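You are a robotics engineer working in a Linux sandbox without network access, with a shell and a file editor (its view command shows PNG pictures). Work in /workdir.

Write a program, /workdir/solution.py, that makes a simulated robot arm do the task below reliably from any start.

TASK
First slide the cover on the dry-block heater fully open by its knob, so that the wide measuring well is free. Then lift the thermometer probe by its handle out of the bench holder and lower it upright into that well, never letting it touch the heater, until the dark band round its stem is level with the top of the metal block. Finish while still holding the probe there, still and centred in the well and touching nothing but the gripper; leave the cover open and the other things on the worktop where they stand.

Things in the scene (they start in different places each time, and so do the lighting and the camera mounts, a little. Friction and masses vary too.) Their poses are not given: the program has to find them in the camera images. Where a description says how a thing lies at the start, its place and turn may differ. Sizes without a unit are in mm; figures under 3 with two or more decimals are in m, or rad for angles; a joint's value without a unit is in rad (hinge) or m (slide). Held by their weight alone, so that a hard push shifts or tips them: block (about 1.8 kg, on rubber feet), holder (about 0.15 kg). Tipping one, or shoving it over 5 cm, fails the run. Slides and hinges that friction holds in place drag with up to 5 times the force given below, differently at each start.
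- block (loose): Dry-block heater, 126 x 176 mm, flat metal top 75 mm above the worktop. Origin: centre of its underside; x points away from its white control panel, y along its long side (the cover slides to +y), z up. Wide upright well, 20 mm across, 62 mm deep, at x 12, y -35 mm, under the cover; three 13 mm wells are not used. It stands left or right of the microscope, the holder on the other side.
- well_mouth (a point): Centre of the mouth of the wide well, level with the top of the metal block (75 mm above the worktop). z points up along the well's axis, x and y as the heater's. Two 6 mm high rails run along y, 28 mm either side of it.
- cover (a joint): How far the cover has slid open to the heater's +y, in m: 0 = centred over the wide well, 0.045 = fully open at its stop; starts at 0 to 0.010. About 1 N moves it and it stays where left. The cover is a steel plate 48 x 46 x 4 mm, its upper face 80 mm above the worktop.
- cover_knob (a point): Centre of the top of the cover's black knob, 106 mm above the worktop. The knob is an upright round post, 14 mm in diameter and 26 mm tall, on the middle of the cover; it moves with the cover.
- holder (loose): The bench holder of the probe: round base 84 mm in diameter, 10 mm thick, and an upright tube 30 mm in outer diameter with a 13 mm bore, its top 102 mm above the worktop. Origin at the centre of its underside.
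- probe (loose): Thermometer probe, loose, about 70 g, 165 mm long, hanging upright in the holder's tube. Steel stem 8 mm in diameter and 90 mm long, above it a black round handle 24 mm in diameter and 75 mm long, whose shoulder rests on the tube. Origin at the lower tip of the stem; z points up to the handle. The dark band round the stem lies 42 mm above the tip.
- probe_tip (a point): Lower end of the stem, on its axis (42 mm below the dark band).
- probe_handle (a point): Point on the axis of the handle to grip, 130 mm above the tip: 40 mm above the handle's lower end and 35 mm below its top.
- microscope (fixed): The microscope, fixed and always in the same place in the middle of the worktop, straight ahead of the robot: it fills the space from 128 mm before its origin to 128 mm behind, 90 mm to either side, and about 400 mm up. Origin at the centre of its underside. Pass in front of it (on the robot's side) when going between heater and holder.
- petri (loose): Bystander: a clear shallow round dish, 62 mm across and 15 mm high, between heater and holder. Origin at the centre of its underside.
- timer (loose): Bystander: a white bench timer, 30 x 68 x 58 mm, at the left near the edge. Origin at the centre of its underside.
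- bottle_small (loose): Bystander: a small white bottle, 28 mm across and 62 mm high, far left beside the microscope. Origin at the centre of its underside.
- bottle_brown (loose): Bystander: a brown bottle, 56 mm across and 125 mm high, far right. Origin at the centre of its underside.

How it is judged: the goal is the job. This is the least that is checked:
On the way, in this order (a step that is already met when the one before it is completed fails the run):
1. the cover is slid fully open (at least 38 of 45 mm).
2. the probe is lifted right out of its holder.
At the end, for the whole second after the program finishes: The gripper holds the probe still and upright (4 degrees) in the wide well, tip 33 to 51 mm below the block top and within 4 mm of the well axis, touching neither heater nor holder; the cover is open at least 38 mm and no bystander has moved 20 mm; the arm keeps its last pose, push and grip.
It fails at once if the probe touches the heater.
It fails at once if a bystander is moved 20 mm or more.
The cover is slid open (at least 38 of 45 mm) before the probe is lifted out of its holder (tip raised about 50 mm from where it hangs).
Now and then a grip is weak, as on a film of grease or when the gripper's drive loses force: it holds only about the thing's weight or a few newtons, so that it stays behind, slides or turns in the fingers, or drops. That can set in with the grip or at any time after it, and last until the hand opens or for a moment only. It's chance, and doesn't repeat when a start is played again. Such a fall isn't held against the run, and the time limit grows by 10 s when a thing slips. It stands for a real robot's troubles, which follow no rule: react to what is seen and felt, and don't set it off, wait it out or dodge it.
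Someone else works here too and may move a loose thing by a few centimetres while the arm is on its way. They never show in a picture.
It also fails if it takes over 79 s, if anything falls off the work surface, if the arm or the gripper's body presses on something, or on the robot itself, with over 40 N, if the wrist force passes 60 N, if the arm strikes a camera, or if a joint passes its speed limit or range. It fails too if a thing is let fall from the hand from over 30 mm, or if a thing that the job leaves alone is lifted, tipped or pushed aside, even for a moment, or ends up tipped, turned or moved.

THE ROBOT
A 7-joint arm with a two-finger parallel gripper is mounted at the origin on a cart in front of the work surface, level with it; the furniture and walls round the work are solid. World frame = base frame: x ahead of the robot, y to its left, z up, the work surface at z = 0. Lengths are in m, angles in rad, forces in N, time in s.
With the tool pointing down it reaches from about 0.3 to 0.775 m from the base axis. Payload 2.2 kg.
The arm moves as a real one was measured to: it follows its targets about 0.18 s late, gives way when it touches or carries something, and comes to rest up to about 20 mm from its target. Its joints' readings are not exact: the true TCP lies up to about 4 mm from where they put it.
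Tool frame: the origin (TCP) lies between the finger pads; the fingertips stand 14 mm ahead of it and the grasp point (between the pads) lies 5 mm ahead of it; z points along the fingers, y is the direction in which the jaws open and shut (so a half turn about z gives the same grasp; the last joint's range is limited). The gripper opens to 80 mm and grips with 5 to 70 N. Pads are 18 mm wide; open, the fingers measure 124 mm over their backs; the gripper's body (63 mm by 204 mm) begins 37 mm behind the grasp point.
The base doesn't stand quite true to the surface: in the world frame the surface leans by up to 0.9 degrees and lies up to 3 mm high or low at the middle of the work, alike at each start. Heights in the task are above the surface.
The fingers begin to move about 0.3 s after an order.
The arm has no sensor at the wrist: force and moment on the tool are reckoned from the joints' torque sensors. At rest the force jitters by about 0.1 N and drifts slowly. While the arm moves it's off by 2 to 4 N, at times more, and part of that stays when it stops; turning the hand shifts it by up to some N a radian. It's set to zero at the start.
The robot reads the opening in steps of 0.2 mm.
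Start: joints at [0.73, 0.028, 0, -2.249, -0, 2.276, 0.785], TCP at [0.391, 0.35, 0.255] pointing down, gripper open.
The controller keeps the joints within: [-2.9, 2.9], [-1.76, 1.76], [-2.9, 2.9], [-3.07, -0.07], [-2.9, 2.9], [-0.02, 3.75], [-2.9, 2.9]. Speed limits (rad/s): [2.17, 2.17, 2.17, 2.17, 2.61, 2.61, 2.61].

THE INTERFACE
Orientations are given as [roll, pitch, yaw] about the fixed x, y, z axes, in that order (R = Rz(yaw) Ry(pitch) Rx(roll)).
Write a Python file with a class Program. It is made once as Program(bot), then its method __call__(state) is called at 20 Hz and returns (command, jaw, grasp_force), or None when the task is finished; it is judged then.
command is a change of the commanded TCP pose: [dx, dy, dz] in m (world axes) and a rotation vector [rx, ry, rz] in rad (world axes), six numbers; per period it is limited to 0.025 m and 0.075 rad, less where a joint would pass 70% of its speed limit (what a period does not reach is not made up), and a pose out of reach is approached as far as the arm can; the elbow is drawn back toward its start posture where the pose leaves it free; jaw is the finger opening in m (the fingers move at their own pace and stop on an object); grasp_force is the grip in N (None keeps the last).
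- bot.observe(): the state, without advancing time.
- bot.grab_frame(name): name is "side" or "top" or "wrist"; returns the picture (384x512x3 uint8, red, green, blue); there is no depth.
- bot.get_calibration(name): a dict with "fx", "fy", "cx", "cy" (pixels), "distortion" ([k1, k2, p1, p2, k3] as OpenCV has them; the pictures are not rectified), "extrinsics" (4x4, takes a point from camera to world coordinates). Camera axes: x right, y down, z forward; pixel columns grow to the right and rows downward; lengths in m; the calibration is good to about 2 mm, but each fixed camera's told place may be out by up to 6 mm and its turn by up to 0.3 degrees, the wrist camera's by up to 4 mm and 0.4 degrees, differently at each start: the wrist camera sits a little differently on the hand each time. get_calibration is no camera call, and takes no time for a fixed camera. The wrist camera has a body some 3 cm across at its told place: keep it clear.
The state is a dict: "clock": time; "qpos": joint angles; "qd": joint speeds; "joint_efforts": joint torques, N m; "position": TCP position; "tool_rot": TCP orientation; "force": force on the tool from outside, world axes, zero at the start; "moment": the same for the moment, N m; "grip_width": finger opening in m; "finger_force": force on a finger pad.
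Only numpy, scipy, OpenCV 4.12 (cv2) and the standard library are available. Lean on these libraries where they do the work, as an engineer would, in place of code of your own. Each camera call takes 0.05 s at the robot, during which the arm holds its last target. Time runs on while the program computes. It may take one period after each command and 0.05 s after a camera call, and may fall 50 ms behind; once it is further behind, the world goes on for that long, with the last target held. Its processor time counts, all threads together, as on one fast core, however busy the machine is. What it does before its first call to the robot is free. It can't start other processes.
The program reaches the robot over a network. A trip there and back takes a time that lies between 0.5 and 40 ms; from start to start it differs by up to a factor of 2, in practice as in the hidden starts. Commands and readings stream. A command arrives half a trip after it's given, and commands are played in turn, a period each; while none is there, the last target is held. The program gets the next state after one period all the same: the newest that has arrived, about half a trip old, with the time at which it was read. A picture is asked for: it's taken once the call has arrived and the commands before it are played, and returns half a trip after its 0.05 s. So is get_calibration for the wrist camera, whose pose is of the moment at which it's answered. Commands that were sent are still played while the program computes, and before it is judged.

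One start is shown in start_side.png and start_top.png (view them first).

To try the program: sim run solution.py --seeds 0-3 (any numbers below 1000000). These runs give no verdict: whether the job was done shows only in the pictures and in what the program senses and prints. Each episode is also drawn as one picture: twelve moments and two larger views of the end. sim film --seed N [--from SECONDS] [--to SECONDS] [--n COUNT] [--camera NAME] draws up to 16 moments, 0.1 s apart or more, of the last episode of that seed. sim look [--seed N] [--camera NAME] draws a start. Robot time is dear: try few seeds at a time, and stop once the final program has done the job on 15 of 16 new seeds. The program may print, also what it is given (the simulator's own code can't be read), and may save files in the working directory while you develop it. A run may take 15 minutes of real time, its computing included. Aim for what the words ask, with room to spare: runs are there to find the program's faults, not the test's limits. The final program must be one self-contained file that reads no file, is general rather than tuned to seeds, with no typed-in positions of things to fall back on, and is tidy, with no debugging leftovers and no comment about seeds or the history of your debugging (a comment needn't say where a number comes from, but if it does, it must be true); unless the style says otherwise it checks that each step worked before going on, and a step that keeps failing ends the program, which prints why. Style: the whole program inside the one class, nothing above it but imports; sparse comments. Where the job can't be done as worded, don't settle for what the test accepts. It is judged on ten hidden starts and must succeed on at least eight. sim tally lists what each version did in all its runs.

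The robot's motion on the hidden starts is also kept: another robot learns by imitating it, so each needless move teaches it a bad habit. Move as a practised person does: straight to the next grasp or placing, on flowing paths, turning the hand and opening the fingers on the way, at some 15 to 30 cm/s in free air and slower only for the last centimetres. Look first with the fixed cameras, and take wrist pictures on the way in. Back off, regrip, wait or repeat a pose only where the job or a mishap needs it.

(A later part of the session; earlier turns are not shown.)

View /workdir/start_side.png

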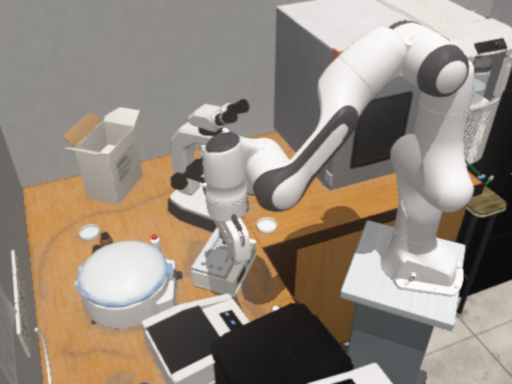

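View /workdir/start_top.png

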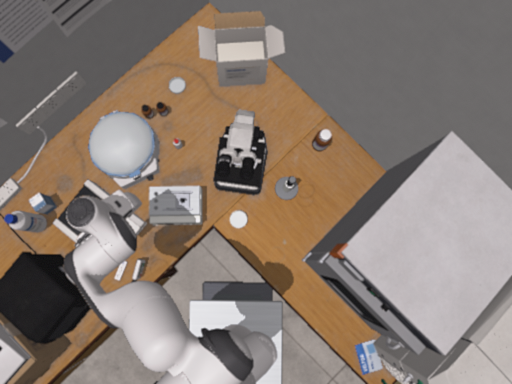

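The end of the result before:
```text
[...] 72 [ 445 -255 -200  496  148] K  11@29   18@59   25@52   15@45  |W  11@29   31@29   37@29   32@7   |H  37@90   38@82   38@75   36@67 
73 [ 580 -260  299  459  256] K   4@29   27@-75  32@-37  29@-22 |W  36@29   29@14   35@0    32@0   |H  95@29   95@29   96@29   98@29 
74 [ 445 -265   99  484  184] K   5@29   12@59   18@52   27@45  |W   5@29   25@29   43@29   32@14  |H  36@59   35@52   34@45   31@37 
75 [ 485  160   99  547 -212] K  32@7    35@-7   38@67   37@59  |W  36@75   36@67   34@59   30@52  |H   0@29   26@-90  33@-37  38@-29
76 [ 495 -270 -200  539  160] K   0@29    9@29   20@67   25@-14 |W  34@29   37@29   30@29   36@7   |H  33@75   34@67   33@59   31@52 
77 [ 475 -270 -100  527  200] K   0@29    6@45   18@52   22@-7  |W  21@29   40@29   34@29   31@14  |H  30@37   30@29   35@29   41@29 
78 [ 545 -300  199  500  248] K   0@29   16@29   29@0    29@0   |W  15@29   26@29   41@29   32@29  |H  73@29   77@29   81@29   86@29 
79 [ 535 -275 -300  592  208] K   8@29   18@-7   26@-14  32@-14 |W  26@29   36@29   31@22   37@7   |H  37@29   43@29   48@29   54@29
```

```bash
cd /workdir; cat > head.part <<'E'
from collections import deque
from types import SimpleNamespace

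import cv2
import numpy as np
from numpy.linalg import norm
from scipy.interpolate import interp1d
from scipy.ndimage import gaussian_filter1d
from scipy.optimize import least_squares
from scipy.spatial.transform import Rotation


class Program:
    """Slides the heater's cover open, then holds the thermometer probe in the wide well."""

    DARK, LIGHT, GREY, ANY = range(4)  # how the inside of an outline differs from its surroundings

    PLATE = (0.0485, -0.051, 0.121)  # metal top about the well mouth: half width and both ends
    SMALL_WELLS = (0.024, 0.098)  # spacing, and distance from the wide well
    PAD_EDGES = (((6.9, 10.9, 13.6), (9.2, 9.0, -4), (0, 1, 0)),  # ends in mm, outward direction
                 ((8.7, 8.2, -4), (-8.7, 8.2, -4), (0, 1, 0)),
                 ((-8.6, 8.2, -4), (-8.6, 0, -4), (-1, 0, 0)),
                 ((6.9, 1, 13.6), (6.9, 10.9, 13.6), (1, 0, 0)))
    PAD = 0.005  # grasp point ahead of the TCP
    TRAVEL = 0.045
    BAND = 0.042
    STICK_OUT = 0.137  # grasp point above the tip; leaves a gap between the handle and the palm

    # Keep-out boxes for what never moves (centre, half size, yaw): four for the microscope, one for the cabinet.
    FIXTURES = (((0.652, -0.01, 0.04), (0.128, 0.09, 0.04), -0.08),
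                ((0.635, -0.01, 0.14), (0.085, 0.085, 0.06), -0.08),
                ((0.67, -0.012, 0.2), (0.1, 0.05, 0.18), -0.08),
                ((0.55, -0.002, 0.37), (0.045, 0.055, 0.04), -0.08),
                ((0.262, -0.587, 0.24), (0.225, 0.28, 0.245), -np.pi / 4))
    HAND_BALLS = np.array([(0, y, z, 0.03) for y in (-0.075, 0, 0.075) for z in (-0.06, -0.085)]
                          + [(0, 0, z, 0.047) for z in (-0.14, -0.2, -0.255)]
                          + [(0.072, 0.011, -0.084, 0.022), (0, 0.055, -0.125, 0.03)])
    ARM_BALLS = np.array([(0, 0, 0, 0.05), (0, 0.04, 0, 0.052), (0, 0.08, 0, 0.052), (-0.06, 0.085, 0, 0.04),
                          (-0.12, 0.075, 0, 0.04), (-0.18, 0.04, 0, 0.055), (-0.22, 0, 0, 0.06)])
    MARGIN = 0.02
    METRIC = np.array([1, 1, 1, 0.28, 0.35, 0.35])  # path length per unit of a hand pose

    LAG = 0.2
    GAIN_P, GAIN_I = 0.8, 4.0

    def __init__(self, bot):
        cv2.setNumThreads(1)
        self.bot = bot
        self.state = None
        self.jaw, self.squeeze = 0.08, 20.0
        self.heater = self.holder = self.held = None
        self.well_shows = False
        self.seen_at = self.looked_at = -np.inf
        self.readings, self.aims = deque(maxlen=8), deque(maxlen=12)
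        self.trim = np.zeros(6)
        self.steps = self.job()

    def __call__(self, state):
        self.note(state)
        try:
            command = next(self.steps, None)
        except RuntimeError as reason:
            print(f"Stopped at {state['clock']:.1f} s: {reason}")
            return None
        return None if command is None else (command, self.jaw, self.squeeze)

E
cat > task.part <<'E'
    # ---- The job ----

    def job(self):
        self.survey()
        yield from self.open_cover()
        yield from self.take_probe()
        yield from self.insert_probe()

    def survey(self):
        self.aim = self.hand_pose()
        self.commanded = self.readings[-1][1]
        self.lens = self.bot.get_calibration("wrist")
        self.mount = np.linalg.inv(self.commanded) @ self.lens["extrinsics"]
        view = self.from_hand(self.look())
        shift = self.search(view, self.pad_outline, np.outer([-0.003, 0, 0.003], [0, 0, 1]),
                            self.grid(0.009, 0.006, 0.001), 1.5)
        pads = self.refine(view, self.pad_outline, shift, [0.004] * 3)
        if pads.share > 0.5:
            self.mount[:3, 3] -= pads.pose

        view = self.view_of(self.bot.grab_frame("top"), self.bot.get_calibration("top"))
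        starts = [[0.52, y, 0.075, yaw, 0.005, 0, 0] for y in (-0.27, 0.21) for yaw in np.linspace(-0.4, 0.4, 9)]
        pose = self.search(view, self.heater_outline, np.array(starts), self.grid(0.14, 0.14, 0.005), 1)
        heater = self.refine(view, self.heater_outline, pose, [0.01, 0.01, 0.002, 0.1, 0.003, 0.001, 0.001],
                             reaches=(2, 2))
        starts = [[x, -np.sign(pose[1]) * y, 0, 0, 0] for x in (0.41, 0.59) for y in (0.14, 0.32)]
        pose = self.search(view, self.holder_outline, np.array(starts), self.grid(0.09, 0.09, 0.004), 1)
        holder = self.refine(view, self.holder_outline, pose, [0.01, 0.01, 0.002, 0.0005, 0.0005], reaches=(2, 2))
        if min(heater.share, holder.share) < 0.45:
            raise RuntimeError("the top camera does not show both the heater and the holder")
        self.heater, self.holder = heater.pose, holder.pose

    def knob(self, travel):
        return self.heater[:3] + self.heater_axes(self.heater) @ [0, travel, 0.024]

    def handle(self):
        return self.holder[:3] + [*self.holder[3:], 0.012 + self.STICK_OUT]

    def open_cover(self):
        yield np.zeros(6)
        self.jaw, self.squeeze = 0.04, 20.0
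        stroke = [self.knob(t) + [0, 0, up] for t in (0, self.TRAVEL) for up in (0, 0.03)]
        (yaw,), lean = self.posture([stroke], (self.aim[3] + self.heater[3]) / 2)
        yield from self.reach(lambda: np.r_[self.knob(self.heater[4]), yaw, lean, 0], self.track_heater,
                              0, 0.065, 0.028, 0.08, 0.005)
        yield from self.grip(0)
        goal = np.r_[self.knob(self.TRAVEL + 0.001), yaw, lean, 0]
        yield from self.follow([self.aim, goal], 0.08)
        yield from self.pause(0.4)
        yield from self.grip(0.04)
        self.heater[4] = self.TRAVEL
        self.well_shows = True
        self.track_heater(self.look())

    def take_probe(self):
        self.jaw, self.squeeze = 0.055, 40.0
        lift = [self.handle() + [0, 0, up] for up in (0, 0.05, 0.11)]
        dip = [self.heater[:3] + [0, 0, self.STICK_OUT + up] for up in (-self.BAND, 0, 0.045)]
        (yaw, _), lean = self.posture([lift, dip], self.aim[3])
        yield from self.reach(lambda: np.r_[self.handle(), yaw, lean, 0], self.track_holder,
                              0.055, 0.09, 0.05, 0.1, 0.005)
        yield from self.pause(0.1)
        yield from self.grip(0)
        self.held = np.array([0, 0, self.STICK_OUT, lean, 0])
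        self.track_probe(self.look())

    def insert_probe(self):
        dip = [self.heater[:3] + [0, 0, self.held[2] + up] for up in (-self.BAND, 0, 0.045)]
        (yaw,), _ = self.posture([dip], self.aim[3], [self.held[3]])

        def goal():
            pose = np.array([0, 0, 0, yaw, self.held[3], -self.held[4]])
            tip = self.hand_axes(pose).apply(self.tip_in_hand(self.held) - [0, 0, self.PAD])
            pose[:3] = self.heater[:3] - [0, 0, self.BAND] - tip
            return pose

        def track(view):
            return self.track_probe(view) & self.track_heater(view)

        yield from self.reach(goal, track, 0.13, 0.105, 0.057, 0.04, 0.0015)
        yield from self.pause(0.6)
        track(self.look())
        for _ in range(20):
            yield np.zeros(6)
        track(self.look())

E
cat > move.part <<'E'
    # ---- Moving ----

    def note(self, state):
        self.state = state
        tool = np.eye(4)
        tool[:3, :3], tool[:3, 3] = Rotation.from_euler("xyz", state["tool_rot"]).as_matrix(), state["position"]
        if not self.readings or state["clock"] > self.readings[-1][0]:
            self.readings.append((state["clock"], tool))

    @property
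    def now(self):
        return self.state["clock"]

    @staticmethod
    def recall(history, time):
        times, values = zip(*history)
        return values[0] if len(times) < 2 else interp1d(times, values, axis=0)(np.clip(time, times[0], times[-1]))

    def hand_pose(self):
        roll, pitch, yaw = self.state["tool_rot"]
        return np.r_[self.readings[-1][1][:3] @ [0, 0, self.PAD, 1], yaw, pitch, roll % (2 * np.pi) - np.pi]

    def error_from(self, pose):
        """How far the working point (the probe's tip, if held) and the hand's turn are from a hand pose."""
        tool, rot = self.readings[-1][1], self.hand_axes(pose)
        point = np.array([0, 0, self.PAD]) if self.held is None else self.tip_in_hand(self.held)
        return np.r_[pose[:3] + rot.apply(point - [0, 0, self.PAD]) - tool[:3] @ [*point, 1],
                     (rot * Rotation.from_matrix(tool[:3, :3].T)).as_rotvec()]

    def servo(self):
        """One command toward self.aim, with feedback against the joints' friction and sag."""
        elapsed = min(self.now - self.aims[-1][0], 0.12) if self.aims else 0.05
        if elapsed > 0:
            self.aims.append((self.now, self.aim))
        error = self.error_from(self.recall(self.aims, self.now - self.LAG))
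        error = np.clip(error, -np.repeat([0.004, 0.015], 3), np.repeat([0.004, 0.015], 3))
        limit = np.repeat([0.025, 0.07], 3)
        self.trim = np.clip(self.trim + self.GAIN_I * elapsed * error, -limit, limit)
        correction = self.trim + self.GAIN_P * error
        rot = Rotation.from_rotvec(correction[3:]) * self.hand_axes(self.aim)
        shift = self.aim[:3] + correction[:3] - rot.apply([0, 0, self.PAD]) - self.commanded[:3, 3]
        turn = (rot * Rotation.from_matrix(self.commanded[:3, :3].T)).as_rotvec()
        command = np.r_[shift, turn] / max(1, norm(shift) / 0.021, norm(turn) / 0.06)
        self.commanded = self.commanded.copy()
        self.commanded[:3, 3] += command[:3]
        self.commanded[:3, :3] = Rotation.from_rotvec(command[3:]).as_matrix() @ self.commanded[:3, :3]
        return command

    def pause(self, seconds, until=lambda: False):
        end = self.now + seconds
        while self.now < end and not until():
            yield self.servo()

    def grip(self, jaw):
        self.jaw = jaw
        widths = deque([self.state["grip_width"]], maxlen=3)
        start = widths[0]

        def stopped():
            widths.append(self.state["grip_width"])
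            return abs(widths[-1] - start) > 0.003 and np.ptp(widths) < 0.0005

        yield from self.pause(1.8, stopped)

    def flowing(self, corners):
        """Evenly spaced hand poses through the corners, rounded off, and their distances along the path."""
        corners = np.array(corners)
        marks = np.r_[0, np.cumsum(norm(np.diff(corners, axis=0) * self.METRIC, axis=1) + 1e-9)]
        along = np.linspace(0, marks[-1], max(int(marks[-1] / 0.002), 3))
        path = np.pad(interp1d(marks, corners, axis=0)(along), ((40, 40), (0, 0)), "reflect", reflect_type="odd")
        return gaussian_filter1d(path, 9, axis=0)[40:-40], along

    def follow(self, corners, speed, steer=None):
        """Moves along a path. steer(done, left) gives a speed limit and a shift of the path."""
        path, along = self.flowing(corners)
        bend = norm(np.gradient(np.gradient(path * self.METRIC, along, axis=0), along, axis=0), axis=1)
        allowed = np.minimum(speed ** 2, 0.9 / (bend + 1e-6))
        allowed[-1] = 0.015 ** 2
        allowed = np.sqrt(np.minimum.accumulate((allowed + 0.9 * along)[::-1])[::-1] - 0.9 * along)
        pose_at = interp1d(along, path, axis=0)
        done, pace, last = 0.0, 0.0, self.now - 0.05
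        while done < along[-1]:
            limit, shift = steer(done, along[-1] - done) if steer else (speed, 0)
            elapsed, last = min(self.now - last, 0.15), self.now
            pace = min(pace + 0.6 * elapsed, limit, np.interp(done + pace * elapsed / 2, along, allowed))
            done = min(done + pace * elapsed, along[-1])
            self.aim = pose_at(done) + shift
            yield self.servo()

    def above(self, pose, height):
        """A hand pose backed off along the fingers, or straight up with the probe in hand."""
        back = -self.hand_axes(pose).as_matrix()[:, 2] if self.held is None else np.array([0, 0, 1])
        return pose + np.r_[back * height / back[2], 0, 0, 0]

    def reach(self, goal, track, rise, drop, gate, slow, tolerance):
        planned = goal()
        corners = [self.aim, *self.crossing(self.above(self.aim, rise), self.above(planned, drop)), planned]
        shift, passed, begun = np.zeros(6), False, self.now
        self.seen_at = -np.inf

        def steer(done, left):
            nonlocal shift, passed
            if left < drop + 0.13 and self.now - self.looked_at > 0.24:
                if track(self.look()):
                    self.seen_at = self.now
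            change = 0.5 * (goal() - planned - shift)
            shift = shift + change / max(1, norm(change * self.METRIC) / 0.005)
            miss = self.error_from(goal())[:3]
            miss = miss - (self.above(planned, miss[2]) - planned)[:3]
            lined_up = self.now - self.seen_at < 0.6 and norm(miss) < tolerance
            passed = passed or (lined_up and left < gate + 0.01)
            if self.now - begun > 12:
                raise RuntimeError("could not line up")
            limit = np.sqrt(slow ** 2 + 0.5 * max(left - gate - 0.01, 0))
            if not passed:
                limit = min(limit, 6 * max(left - gate, 0))
            if self.held is not None and done < 0.09:
                limit = min(limit, 0.03 + 1.5 * done)
            return limit, shift

        yield from self.follow(corners, 0.27, steer)

E
cat >> plan.part <<'E'

    def posture(self, stops, yaw, leans=np.radians(np.arange(0, 36, 5))):
        """A yaw for each stop (a list of grasp points) and one lean for all, with room and little turning."""
        yaws = np.radians(np.arange(-75, 121, 7.5))
        options = []
        for lean in leans:
            cost, chosen = 2.0 * lean, [yaw]
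            for points in stops:
                poses = np.zeros((len(yaws), len(points), 6))
                poses[..., :3], poses[..., 3], poses[..., 4] = points, yaws[:, None], lean
                gap = self.clearance(poses).min(axis=1)
                costs = (0.4 * np.abs(yaws - chosen[-1]) + 0.3 * (yaws - 0.5) ** 2
                         + 1.5 * (np.maximum(self.MARGIN + 0.005 - gap, 0) / self.MARGIN) ** 2)
                cost += costs.min()
                chosen.append(yaws[costs.argmin()])
            options.append((cost, chosen[1:], lean))
        return min(options)[1:]

    def crossing(self, start, end):
        """Hand poses from start to end, bowed as far as it takes to pass in front of the microscope."""
        share = np.linspace(0, 1, 21)[:, None]
        straight = start + share * (end - start)
        if start[1] * end[1] > 0:
            return straight

        def bowed(bow):
            first, second = np.zeros((2, *bow.shape[:-1], 1, 6))
            first[..., 0, [0, 2, 3]], second[..., 0, [0, 3]] = bow[..., :3], bow[..., 3:]
            return straight + first * np.sin(np.pi * share) + second * np.sin(2 * np.pi * share)

        def strain(bow):
            tight = np.maximum(self.MARGIN + 0.012 - self.clearance(bowed(bow)), 0)
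            return np.concatenate([8 * tight, bow * [1, 1.5, 0.15, 2, 0.3]], axis=-1)

        def slopes(bow):
            values = strain(bow + np.vstack([np.zeros(5), 1e-4 * np.eye(5)]))
            return (values[1:] - values[0]).T / 1e-4

        guess = [min(0.39 - straight[10, 0], 0), 0.025, 0, 0, 0]
        bounds = [-0.3, 0.02, -1, -0.1, -0.5], [0.05, 0.08, 1, 0.1, 0.5]
        return bowed(least_squares(strain, guess, slopes, bounds, ftol=1e-3, max_nfev=15).x)

E
cat > look.part <<'E'
    # ---- Looking ----

    @staticmethod
    def view_of(image, lens):
        clear = np.zeros(image.shape[:2], np.float32)
        clear[4:-4, 4:-4] = 1
        return SimpleNamespace(image=image.astype(np.float32), lens=lens, pose=lens["extrinsics"], clear=clear)

    def from_hand(self, view):
        """The same wrist picture, for things given in the tool frame."""
        return SimpleNamespace(**{**vars(view), "pose": self.mount})

    def blank(self, view, corners):
        pixels = self.project(self.from_hand(view), np.array(corners))
        cv2.fillConvexPoly(view.clear, cv2.convexHull(pixels.round().astype(np.int32)), 0)

    def look(self):
        view = self.view_of(self.bot.grab_frame("wrist"), self.lens)
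        self.note(self.bot.observe())
        self.looked_at = self.now
        view.pose = self.recall(self.readings, self.now - 0.05) @ self.mount
        return view

    def blank_fingers(self, view):
        gap = self.state["grip_width"] / 2 - 0.001
        for side in (-1, 1):
            self.blank(view, [(x, side * (gap + y), z) for x in (-0.011, 0.01)
                              for y, z in ((0, 0.015), (0.018, 0.015), (0, -0.005), (0.025, -0.03), (0.045, -0.03))])
        view.clear[350:] = 0

    def locate(self, view, outline, pose, spread, level):
        start = self.search(view, outline, [pose], self.grid(0.014, 0.014, 0.002), 2)
        return self.refine(view, outline, start, spread, start * level)

    def track_heater(self, view):
        self.blank_fingers(view)
        if self.held is not None:
            for radius, low, high in ((0.0055, -0.002, 0.09), (0.013, 0.09, 0.165)):
                rims = [self.arc([0, 0, z], radius, self.ANY, 12) for z in (low, high)]
                self.blank(view, self.placed(rims, self.tip_in_hand(self.held), self.probe_axes(self.held))[:, :3])
        fit = self.locate(view, self.heater_outline, self.heater, [0.01, 0.01, 0.003, 0.03, 0.003, 0.005, 0.005],
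                          [1, 1, 1, 1, 1, 0, 0])
        if fit.share > 0.55:
            self.heater = fit.pose
        return fit.share > 0.55

    def track_holder(self, view):
        self.blank_fingers(view)
        fit = self.locate(view, self.holder_outline, self.holder, [0.01, 0.01, 0.003, 0.001, 0.001], [1, 1, 1, 0, 0])
        if fit.share > 0.55:
            self.holder = fit.pose
        return fit.share > 0.55

    def track_probe(self, view):
        self.blank_fingers(view)
        fit = self.refine(self.from_hand(view), self.probe_outline, self.held, [0.002, 0.001, 0.002, 0.02, 0.01])
        if fit.share > 0.6:
            self.held = fit.pose
        return fit.share > 0.6

E
python3 - <<'E'
s=open('vis.part').read()
s=s.replace("self.post(eye, pose[3:], 0.012, 0.102, 0.16,","self.post(eye, pose[3:], 0.0118, 0.106, 0.16,").replace("0.177], 0.012,","0.177], 0.0106,").replace("0.012, 0.09, 0.118,","0.0118, 0.094, 0.118,")
open('vis.part','w').write(s)
s=open('plan.part').read()
s=s.replace("""            gaps.append(norm(np.maximum(np.abs(local) - half, 0), axis=1).reshape(len(flat), -1) - radii)
""","""            outside = np.abs(local) - half
            distance = norm(np.maximum(outside, 0), axis=1) + np.minimum(outside.max(axis=1), 0)
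            gaps.append(distance.reshape(len(flat), -1) - radii)
""")
open('plan.part','w').write(s)
E
cat head.part task.part move.part plan.part look.part vis.part > solution.py
cat > mock.py <<'E'
import os;os.environ['OMP_NUM_THREADS']=os.environ['OPENBLAS_NUM_THREADS']='1'
from arm import *
import sys,solution
from multiprocessing import Pool
L=np.load('d/lay.npy');X=np.load('d/armx.npy')
class Bot:
    def __init__(s,seed):
        rg=np.random.default_rng(seed);s.P=unpack((X+rg.normal(0,.1,NP))[None]);s.q=np.array([[0.73,.0319,0,-2.2495,0,2.2766,.7854]]);s.v=s.q*0;s.f=s.q.copy();s.qt=s.q[0].copy();s.t=0;s.buf=[s.qt]*10;s.w=.08;s.log=[];s.p,s.R,_=fk(s.qt);s.jb=[.08]*30;s.jaw=.08;s.trip=rg.integers(0,5)
    def adv(s,n,qt=None):
        q0=s.qt;s.qt=q0 if qt is None else qt;K,M,A=mats(s.P,fk(s.q[0])[2],mass(s.q[0]),.01)
        for i in range(n):
            s.buf.append(q0+(s.qt-q0)*(i+1)/n);s.f+=(s.buf[-5-s.trip]-s.f)*(1-np.exp(-.01/s.P['lp']));s.q,s.v=step(s.P,K,M,A,s.q,s.v,s.f,.01);s.t+=.01
            s.jb.append(s.jaw);s.w+=np.clip(max(s.jb[-30],.014 if s.p[2]<.125 else .024)-s.w,-.0008,.0008)
    def cmd(s,c):
        s.p=s.p+c[:3];s.R=Ro.from_rotvec(c[3:]).as_matrix()@s.R;q=s.qt
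        for k in range(3):
            a,R,J=fk(q);Ji=np.linalg.pinv(J);q=q+Ji@np.r_[s.p-a,Ro.from_matrix(s.R@R.T).as_rotvec()]+(np.eye(7)-Ji@J)[:,2]*-q[2]*.03*(k==0)
        k=(abs(q-s.qt)/(.035*np.repeat([2.17,2.61],[4,3]))).max()
        if k>1:q=s.qt+(q-s.qt)/k;s.p,s.R,_=fk(q)
        s.adv(5,q)
    def observe(s):
        p,R,_=fk(s.q[0]);return dict(clock=s.t,qpos=s.q[0],qd=s.v[0],position=p,tool_rot=Ro.from_matrix(R).as_euler('xyz'),grip_width=s.w,force=np.zeros(3),finger_force=40)
def run(a):
    i,kw=a;b=Bot(i)
    class P(solution.Program):
        def survey(s):
            s.aim=s.hand_pose();s.commanded=s.readings[-1][1];s.heater=np.array([*L[i,:2],.075,L[i,2],.005,0,0]);s.holder=np.array([*L[i,3:],0,0,0])
        def look(s):
            b.adv(5+b.trip);s.note(b.observe());s.looked_at=s.now
        def track_heater(s,v):return True
        track_holder=track_probe=track_heater
    for k,v in kw.items():setattr(P,k,v)
    p=P(b);T=[]
    while True:
        r=p(b.observe())
        if r is None:break
        tool=p.readings[-1][1];T.append(np.r_[b.t,p.hand_pose(),tool[:3]@[*p.tip_in_hand(p.held),1] if p.held is not None else [np.nan]*3,b.w,p.error_from(p.recall(p.aims,p.now-p.LAG)) if p.aims else np.zeros(6),b.q[0]])
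        b.jaw=r[1];b.cmd(r[0])
    T=np.array(T);tip=T[:,7:10];dh=np.linalg.norm(tip[:,:2]-L[i,3:],axis=1);dw=np.linalg.norm(tip[:,:2]-L[i,:2],axis=1);k=np.argmax(tip[:,0]>0)
    return [T[-1,0],1e3*np.linalg.norm(T[k-3,1:3]-L[i,3:]),1e3*dh[(dh<.05)&(tip[:,2]<.102)].max(),1e3*dw[(dw<.05)&(tip[:,2]<.078)].max(initial=0),1e3*dw[-1],1e3*abs(tip[-1,2]-.033),1e3*np.linalg.norm(tip[-1]-tip[-20]),1e3*p.clearance(T[:,1:7]).min()],T
def show(T):
    t=T[:,0];plot([('xyz',t,T[:,1:4].T),('ang',t,T[:,4:7].T),('speed',t[1:],[np.linalg.norm(np.diff(T[:,1:4],axis=0),axis=1)/np.diff(t)]),('err',t,np.clip(T[:,11:14].T*1e3,-8,8)),('rerr',t,T[:,14:17].T*1e3)],'m.png')
def sweep(K,seeds=range(12)):
    with Pool(4) as pool:
        for kw in K:
            R=np.array([r[0] for r in pool.map(run,[(i,kw) for i in seeds])]);print(kw,R.mean(0).round(1),R.max(0).round(1)[:-1],R[:,-1].min().round(),flush=True)
if __name__=='__main__':
    print('time grasp lift ins final z drift clear')
    sweep([dict(GAIN_P=p,GAIN_I=i,LAG=l) for l in(.2,.25) for p,i in((0,2.5),(.8,4),(1.3,4),(1.3,7),(2,7))])
    show(run((0,{}))[1])
E
time python3 mock.py
```

View /workdir/m.png

```text
time grasp lift ins final z drift clear
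{'GAIN_P': 0, 'GAIN_I': 2.5, 'LAG': 0.2} [22.2  2.8  5.5  4.8  1.1  4.   0.8  9.8] [25.5  7.1  7.9  8.7  2.8  5.7  1.9] -18.0
{'GAIN_P': 0.8, 'GAIN_I': 4, 'LAG': 0.2} [20.1  2.5  3.2  3.9  3.   1.4  2.6  8.8] [23.9  4.6  5.3  9.4  5.8  3.5  5.6] -21.0
{'GAIN_P': 1.3, 'GAIN_I': 4, 'LAG': 0.2} [19.9  3.2  6.   8.   5.7  1.6  7.   8.4] [23.7  5.4  8.6 10.1  8.8  3.2 12.3] -24.0
{'GAIN_P': 1.3, 'GAIN_I': 7, 'LAG': 0.2} [21.5  4.   8.3  9.5  6.5  6.5  7.   8.1] [26.   6.9 10.5 14.8 10.2 54.7 10.9] -15.0
{'GAIN_P': 2, 'GAIN_I': 7, 'LAG': 0.2} [22.5  6.8 12.9  4.1 11.9 47.7  8.9  4.7] [26.2 15.8 15.8 19.8 16.6 63.6 21.4] -21.0
{'GAIN_P': 0, 'GAIN_I': 2.5, 'LAG': 0.25} [19.8  3.3  7.5  5.1  1.2  2.2  1.  11. ] [24.6  5.5  9.6 10.5  2.7  3.7  1.9] -14.0
{'GAIN_P': 0.8, 'GAIN_I': 4, 'LAG': 0.25} [19.8  2.4  4.   4.4  2.6  1.   2.4  9.8] [24.2  4.4  4.7  7.8  3.8  2.5  6.1] -18.0
{'GAIN_P': 1.3, 'GAIN_I': 4, 'LAG': 0.25} [20.3  3.9  6.8  6.9  5.1  5.9  4.6  9.3] [24.7  5.3  9.6 10.2 11.4 56.5  7.6] -20.0
{'GAIN_P': 1.3, 'GAIN_I': 7, 'LAG': 0.25} [20.5  4.   8.3  9.4  7.9  6.1  8.   9.4] [25.5  8.6 10.6 14.8 10.2 54.  12.6] -13.0
{'GAIN_P': 2, 'GAIN_I': 7, 'LAG': 0.25} [22.5  7.  13.3  4.6 13.1 40.8 10.1  5.8] [26.2 11.8 17.2 22.4 19.1 57.6 20.6] -23.0
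Stopped at 21.1 s: could not line up
Stopped at 23.0 s: could not line up
Stopped at 25.4 s: could not line up
Stopped at 23.2 s: could not line up
Stopped at 25.3 s: could not line up
Stopped at 21.0 s: could not line up
Stopped at 25.7 s: could not line up
Stopped at 21.9 s: could not line up
Stopped at 22.1 s: could not line up
Stopped at 26.3 s: could not line up
Stopped at 21.5 s: could not line up
Stopped at 24.4 s: could not line up
Stopped at 26.2 s: could not line up
Stopped at 25.3 s: could not line up
Stopped at 21.3 s: could not line up
Stopped at 24.3 s: could not line up
Stopped at 25.9 s: could not line up
Stopped at 23.8 s: could not line up
Stopped at 21.8 s: could not line up
Stopped at 24.5 s: could not line up
Stopped at 21.8 s: could not line up
Stopped at 25.4 s: could not line up

real	0m39.671s
user	2m22.992s
sys	0m0.180s
```

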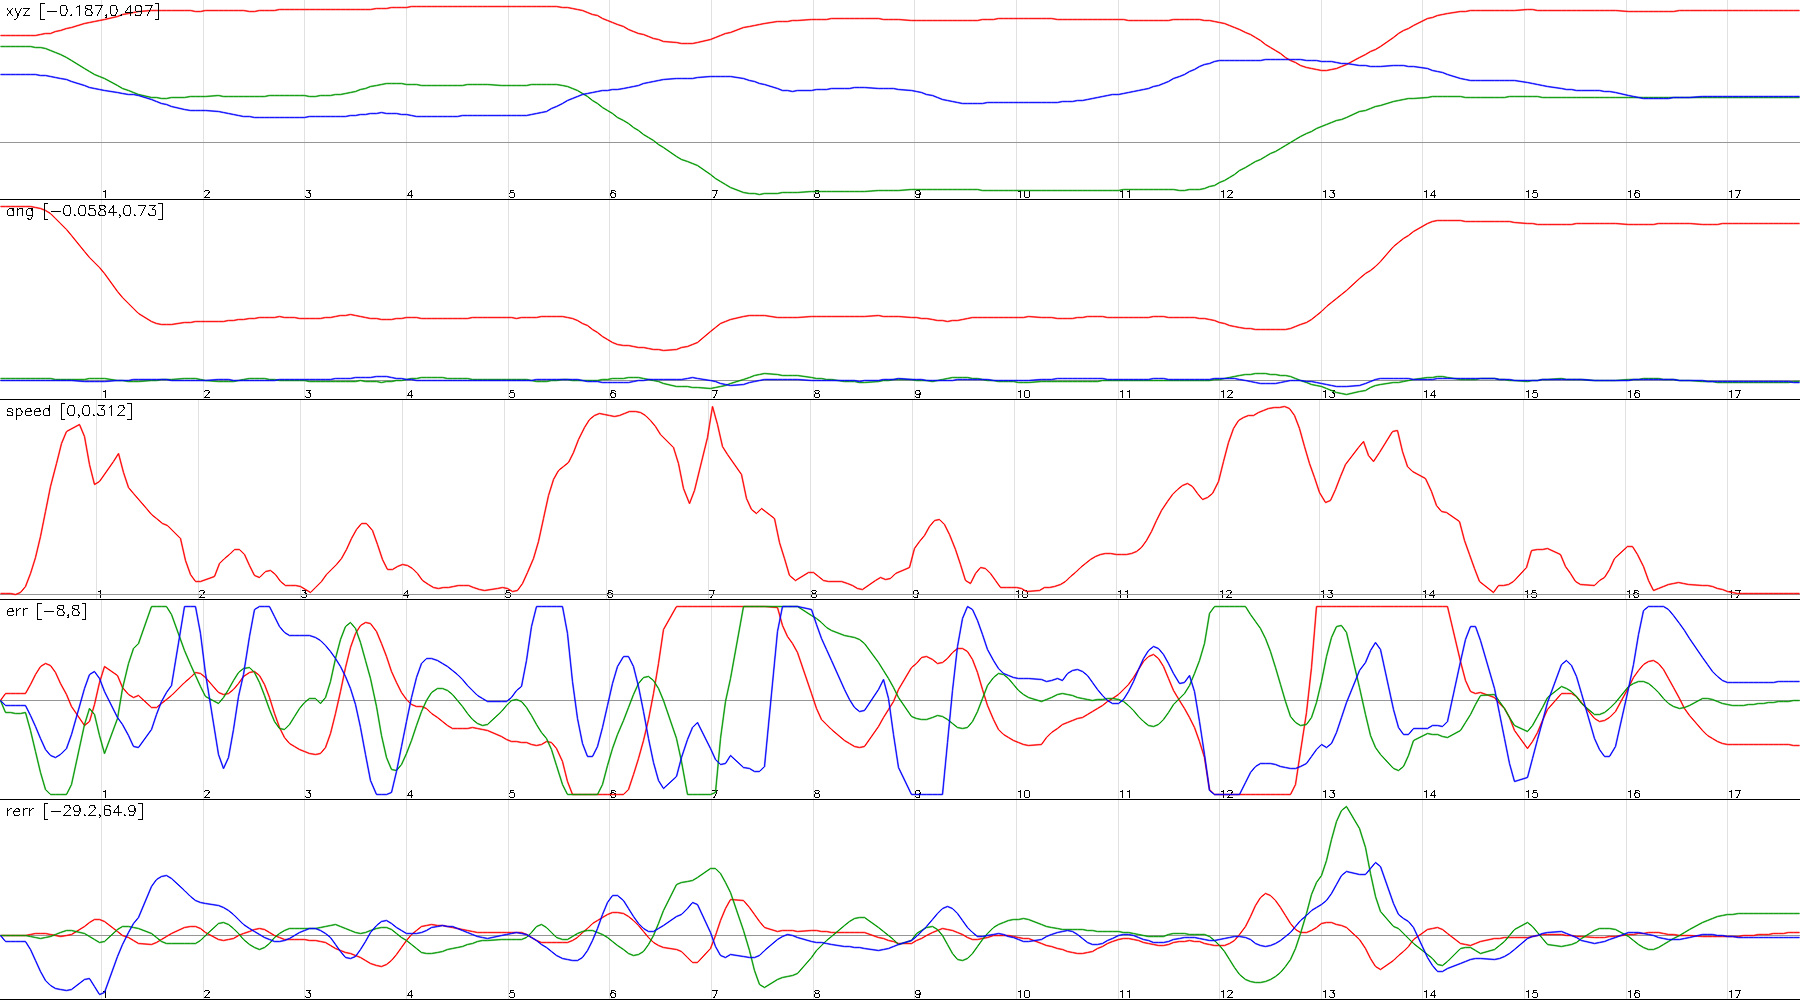

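```bash
cd /workdir; python3 - <<'E'
from arm import *
from scipy.optimize import nnls
A=[];b=[]
for q in([.35,.2,0,-2.36,0,2.56,.4],[.3,-.2,0,-2.5,0,2.3,.4],[-.4,.5,0,-1.7,0,2.2,0]):
    J=fk(q)[2];R=fk(q)[1];Jw=J[:3]+np.cross(J[3:].T,-.2*R[:,2]).T;A.append(np.array([(Jw.T@Jw).ravel()]+[np.diag(e).ravel() for e in np.eye(7)]).T);b.append((mass(q)+np.diag([.15]*4+[.12]*3)).ravel())
print(nnls(np.vstack(A),np.hstack(b)))
s=open('move.part').read()
a=s.index("    def error_from");b=s.index("    def pause")
s=s[:a]+'''    def working_point(self):
        return np.array([0, 0, self.PAD]) if self.held is None else self.tip_in_hand(self.held)

    def error_from(self, pose):
        """How far the working point (the probe's tip, if held) and the hand's turn are from a hand pose."""
        tool, rot, point = self.readings[-1][1], self.hand_axes(pose), self.working_point()
        return np.r_[pose[:3] + rot.apply(point - [0, 0, self.PAD]) - tool[:3] @ [*point, 1],
                     (rot * Rotation.from_matrix(tool[:3, :3].T)).as_rotvec()]

    def jacobians(self, *points):
        """One for each point, given in the tool frame."""
        rot, origin, axes, origins = np.eye(3), np.zeros(3), [], []
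        turns = Rotation.from_euler("XZ", np.column_stack([self.LINKS[:, 2] * np.pi / 2, self.state["qpos"]]))
        for (a, d, _), turn in zip(self.LINKS, turns.as_matrix()):
            origin = origin + rot @ ([a, 0, 0] + d * turn[:, 2])
            rot = rot @ turn
            axes.append(rot[:, 2])
            origins.append(origin)
        tool = self.readings[-1][1]
        return [np.hstack([np.cross(axes, tool[:3] @ [*point, 1] - origins), axes]).T for point in points]

    def servo(self, lead=0.0):
        """One command toward self.aim, set off by what the soft arm needs against drag, inertia and friction."""
        elapsed = np.clip(self.now - self.aims[-1][0], 0.01, 0.15)
        for _ in range(10):
            accel = self.SMOOTH ** 2 * (self.aim - self.eased) - 1.8 * self.SMOOTH * self.rate
            self.rate = self.rate + accel * elapsed / 10
            self.eased = self.eased + self.rate * elapsed / 10
        self.aims.append((max(self.now, self.aims[-1][0] + 0.001), self.eased))
        yaw, lean = self.eased[3:5]
        twist = np.eye(6)
        twist[3:, 3:] = Rotation.from_euler("ZY", [yaw, lean]).as_matrix()[:, ::-1]
        twist[3:, 3] = 0, 0, 1
        velocity = twist @ self.rate

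        point = self.working_point()
        jac, at_point, at_wrist = self.jacobians([0, 0, self.PAD], point, [0, 0, -0.2])
        inverse = np.linalg.pinv(jac)
        elbow = (np.eye(7) - inverse @ jac)[:, 2] * -0.6 * self.state["qpos"][2]
        speeds, accels = inverse @ velocity, inverse @ twist @ accel

        error = self.error_from(self.recall(self.aims, self.now - self.LAG))
        error -= velocity * (velocity[:3] @ error[:3]) / (velocity[:3] @ velocity[:3] + self.V0 ** 2)
        error *= np.repeat([1, self.ROT], 3)
        pull = error * elapsed / (1 + (norm(self.rate * self.METRIC) / self.V1) ** 2)
        motion = (speeds + elbow * self.ELB) * elapsed + self.GAIN_F * np.linalg.pinv(at_point) @ pull
        self.rubbing = np.clip(self.rubbing + motion / self.PLAY, -1, 1)
        limit = np.repeat([0.02, 0.06], 3)
        self.trim = np.clip(self.trim + self.GAIN_I * pull, -limit, limit)

        stiffness = jac.T * np.repeat([357, 16], 3) @ jac + np.diag(self.STIFFNESS)
        torque = (jac.T @ (np.repeat([29, 2.5], 3) * velocity) + self.DAMPING * speeds
                  + self.ACC * (5.5 * at_wrist[:3].T @ at_wrist[:3] @ accels + self.INERTIA * accels)
                  + self.FR * self.FRICTION * self.rubbing + self.SAG)
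        correction = at_point @ np.linalg.solve(stiffness, torque) + self.trim + self.GAIN_P * pull / elapsed + lead * velocity

        wanted = self.hand_axes(self.eased)
        rot = Rotation.from_rotvec(correction[3:]) * wanted
        target = self.eased[:3] + wanted.apply(point - [0, 0, self.PAD]) + correction[:3] - rot.apply(point)
        command = np.r_[target - self.commanded[0], (rot * self.commanded[1].inv()).as_rotvec()]
        command /= max(1, norm(command[:3]) / 0.024, norm(command[3:]) / 0.07, np.abs(inverse @ command).max() / 0.066)
        self.commanded = self.commanded[0] + command[:3], Rotation.from_rotvec(command[3:]) * self.commanded[1]
        return command

'''+s[b:]
open('move.part','w').write(s)
s=open('head.part').read()
s=s.replace('''    LAG = 0.2
    GAIN_P, GAIN_I = 0.8, 4.0
''','''    # The arm's links (a, d, quarter turns of twist) and its joints' behaviour, fitted to recorded motion.
    LINKS = np.array([(0, 0.333, 0), (0, 0, -1), (0, 0.316, 1), (0.0825, 0, 1), (-0.0825, 0.384, -1),
                      (0, 0, 1), (0.088, 0, 1)])
    STIFFNESS = np.array([90, 31, 51, 20, 20, 38, 11])
    DAMPING = np.array([7.4, 6.0, 9.1, 6.7, 3.0, 4.3, 1.0])
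    INERTIA = np.array([0.2, 0.5, 0.2, 0.15, 0.12, 0.12, 0.12])
    FRICTION = np.array([0.76, 0.98, 0.56, 1.0, 0.72, 0.91, 0.45])
    SAG = np.array([-0.1, -0.69, -0.5, 0.74, -0.3, -0.47, -0.13])
    LAG = 0.13
    SMOOTH = 11
    GAIN_P, GAIN_I, GAIN_F = 0.2, 1.5, 2.0
    PLAY = 0.002
    V0, V1, ROT, ELB, ACC, FR = 0.02, 0.1, 0.5, 1, 1, 0.9
''').replace("        self.trim = np.zeros(6)\n","        self.trim, self.rate, self.rubbing = np.zeros(6), np.zeros(6), np.zeros(7)\n")
open('head.part','w').write(s)
s=open('task.part').read()
s=s.replace('''        self.aim = self.hand_pose()
        self.commanded = self.readings[-1][1]
''','').replace("inv(self.commanded)","inv(self.readings[-1][1])").replace('''        self.survey()
''','''        self.aim = self.eased = self.hand_pose()
        self.aims.append((self.now, self.aim))
        self.commanded = self.state["position"], self.hand_axes(self.aim)
        self.survey()
''')
open('task.part','w').write(s)
s=open('mock.py').read()
s=s.replace("s.aim=s.hand_pose();s.commanded=s.readings[-1][1];","").replace("[dict(GAIN_P=p,GAIN_I=i,LAG=l) for l in(.2,.25) for p,i in((0,2.5),(.8,4),(1.3,4),(1.3,7),(2,7))]","eval(sys.argv[1])").replace("X+rg.normal(0,.1,NP)","X+rg.normal(0,.1,NP)*np.r_[[.5]*18,[1.5]*7,[1]*12]")
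open('mock.py','w').write(s)
E
echo 'cat head.part task.part move.part plan.part look.part vis.part > solution.py' > mk.sh; sh mk.sh
python3 mock.py "[{}]+[{k:v} for k,vs in dict(LAG=[.1,.16],SMOOTH=[8],GAIN_P=[0,.5],GAIN_I=[.7,2.5],GAIN_F=[0,1,4],PLAY=[.001,.004],ROT=[.2,1],ELB=[0],ACC=[.6],FR=[.6],V1=[.05,.2]).items() for v in vs]"
```

View /workdir/m.png

```text
(array([4.7843, 0.2781, 0.66  , 0.1854, 0.1414, 0.141 , 0.1342, 0.127 ]), 0.5116602159994053)
time grasp lift ins final z drift clear
{} [18.6  0.8  1.9  1.1  0.7  1.6  0.9 12.6] [21.7  1.3  3.3  1.9  1.2  2.5  2.7] -11.0
{'LAG': 0.1} [18.6  0.8  1.9  1.2  0.9  1.6  1.2 12.5] [21.7  1.3  3.3  2.   1.6  2.9  2.9] -11.0
{'LAG': 0.16} [18.6  0.7  1.9  0.9  0.7  1.4  0.8 12.6] [21.7  1.3  3.3  1.9  1.1  2.6  2.2] -11.0
{'SMOOTH': 8} [18.7  0.6  1.9  0.8  0.5  1.5  0.8 12.7] [21.8  1.2  3.1  1.6  1.1  3.5  1.7] -9.0
{'GAIN_P': 0} [18.6  0.8  2.   1.2  0.7  1.8  0.8 12.7] [21.7  1.5  3.6  2.3  1.4  2.9  2.3] -11.0
{'GAIN_P': 0.5} [18.6  0.7  1.7  1.   0.9  1.4  1.1 12.5] [21.7  1.3  2.9  1.9  1.9  2.6  3.1] -11.0
{'GAIN_I': 0.7} [18.6  0.8  1.9  0.9  0.6  1.3  0.8 12.6] [21.7  1.2  3.5  1.3  1.   2.4  2. ] -11.0
{'GAIN_I': 2.5} [18.6  0.6  1.8  1.3  0.9  1.4  1.5 12.4] [21.7  1.2  2.7  2.4  1.8  2.8  3.5] -11.0
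{'GAIN_F': 0} [18.6  0.7  2.1  1.   0.6  2.2  0.8 12.3] [21.7  1.4  3.6  2.   1.2  4.6  1.7] -11.0
{'GAIN_F': 1} [18.6  0.7  2.   1.   0.6  2.   0.8 12.5] [21.7  1.2  3.5  1.9  1.2  3.2  1.4] -11.0
{'GAIN_F': 4} [18.6  0.8  1.9  1.1  0.8  0.9  1.  12.5] [21.7  1.2  3.3  1.9  1.5  2.   2. ] -11.0
{'PLAY': 0.001} [18.6  0.8  1.8  1.1  0.9  0.9  1.  12.6] [21.7  1.5  3.2  2.   1.5  2.   1.8] -11.0
{'PLAY': 0.004} [18.6  0.6  2.3  1.1  0.8  2.2  0.9 12.6] [21.7  1.2  3.5  1.9  1.3  4.2  1.4] -11.0
{'ROT': 0.2} [18.6  0.7  1.9  1.   0.8  1.8  0.8 12.6] [21.7  1.2  3.3  1.9  1.4  3.   2.1] -10.0
{'ROT': 1} [18.6  0.8  1.8  1.   0.7  1.4  1.1 12.6] [21.7  1.4  3.3  1.9  1.4  2.5  2.6] -11.0
{'ELB': 0} [18.6  0.8  1.9  1.5  1.   2.1  1.  13.1] [21.7  1.3  2.9  2.2  2.2  3.7  1.8] -11.0
{'ACC': 0.6} [18.5  0.8  1.8  1.   0.9  1.4  1.2 12.5] [21.6  1.3  2.9  1.6  1.5  2.7  2.9] -12.0
{'FR': 0.6} [18.8  1.3  3.3  1.7  0.8  1.8  0.8 13.1] [22.1  2.2  5.3  3.7  1.5  2.7  1.3] -8.0
{'V1': 0.05} [18.6  0.7  2.1  0.9  0.7  1.5  0.9 12.8] [21.7  1.4  4.1  1.5  1.   2.6  2.2] -11.0
{'V1': 0.2} [18.6  0.7  1.8  1.2  0.8  1.5  1.2 12.5] [21.7  1.1  2.7  2.   1.5  2.9  2.6] -11.0
```

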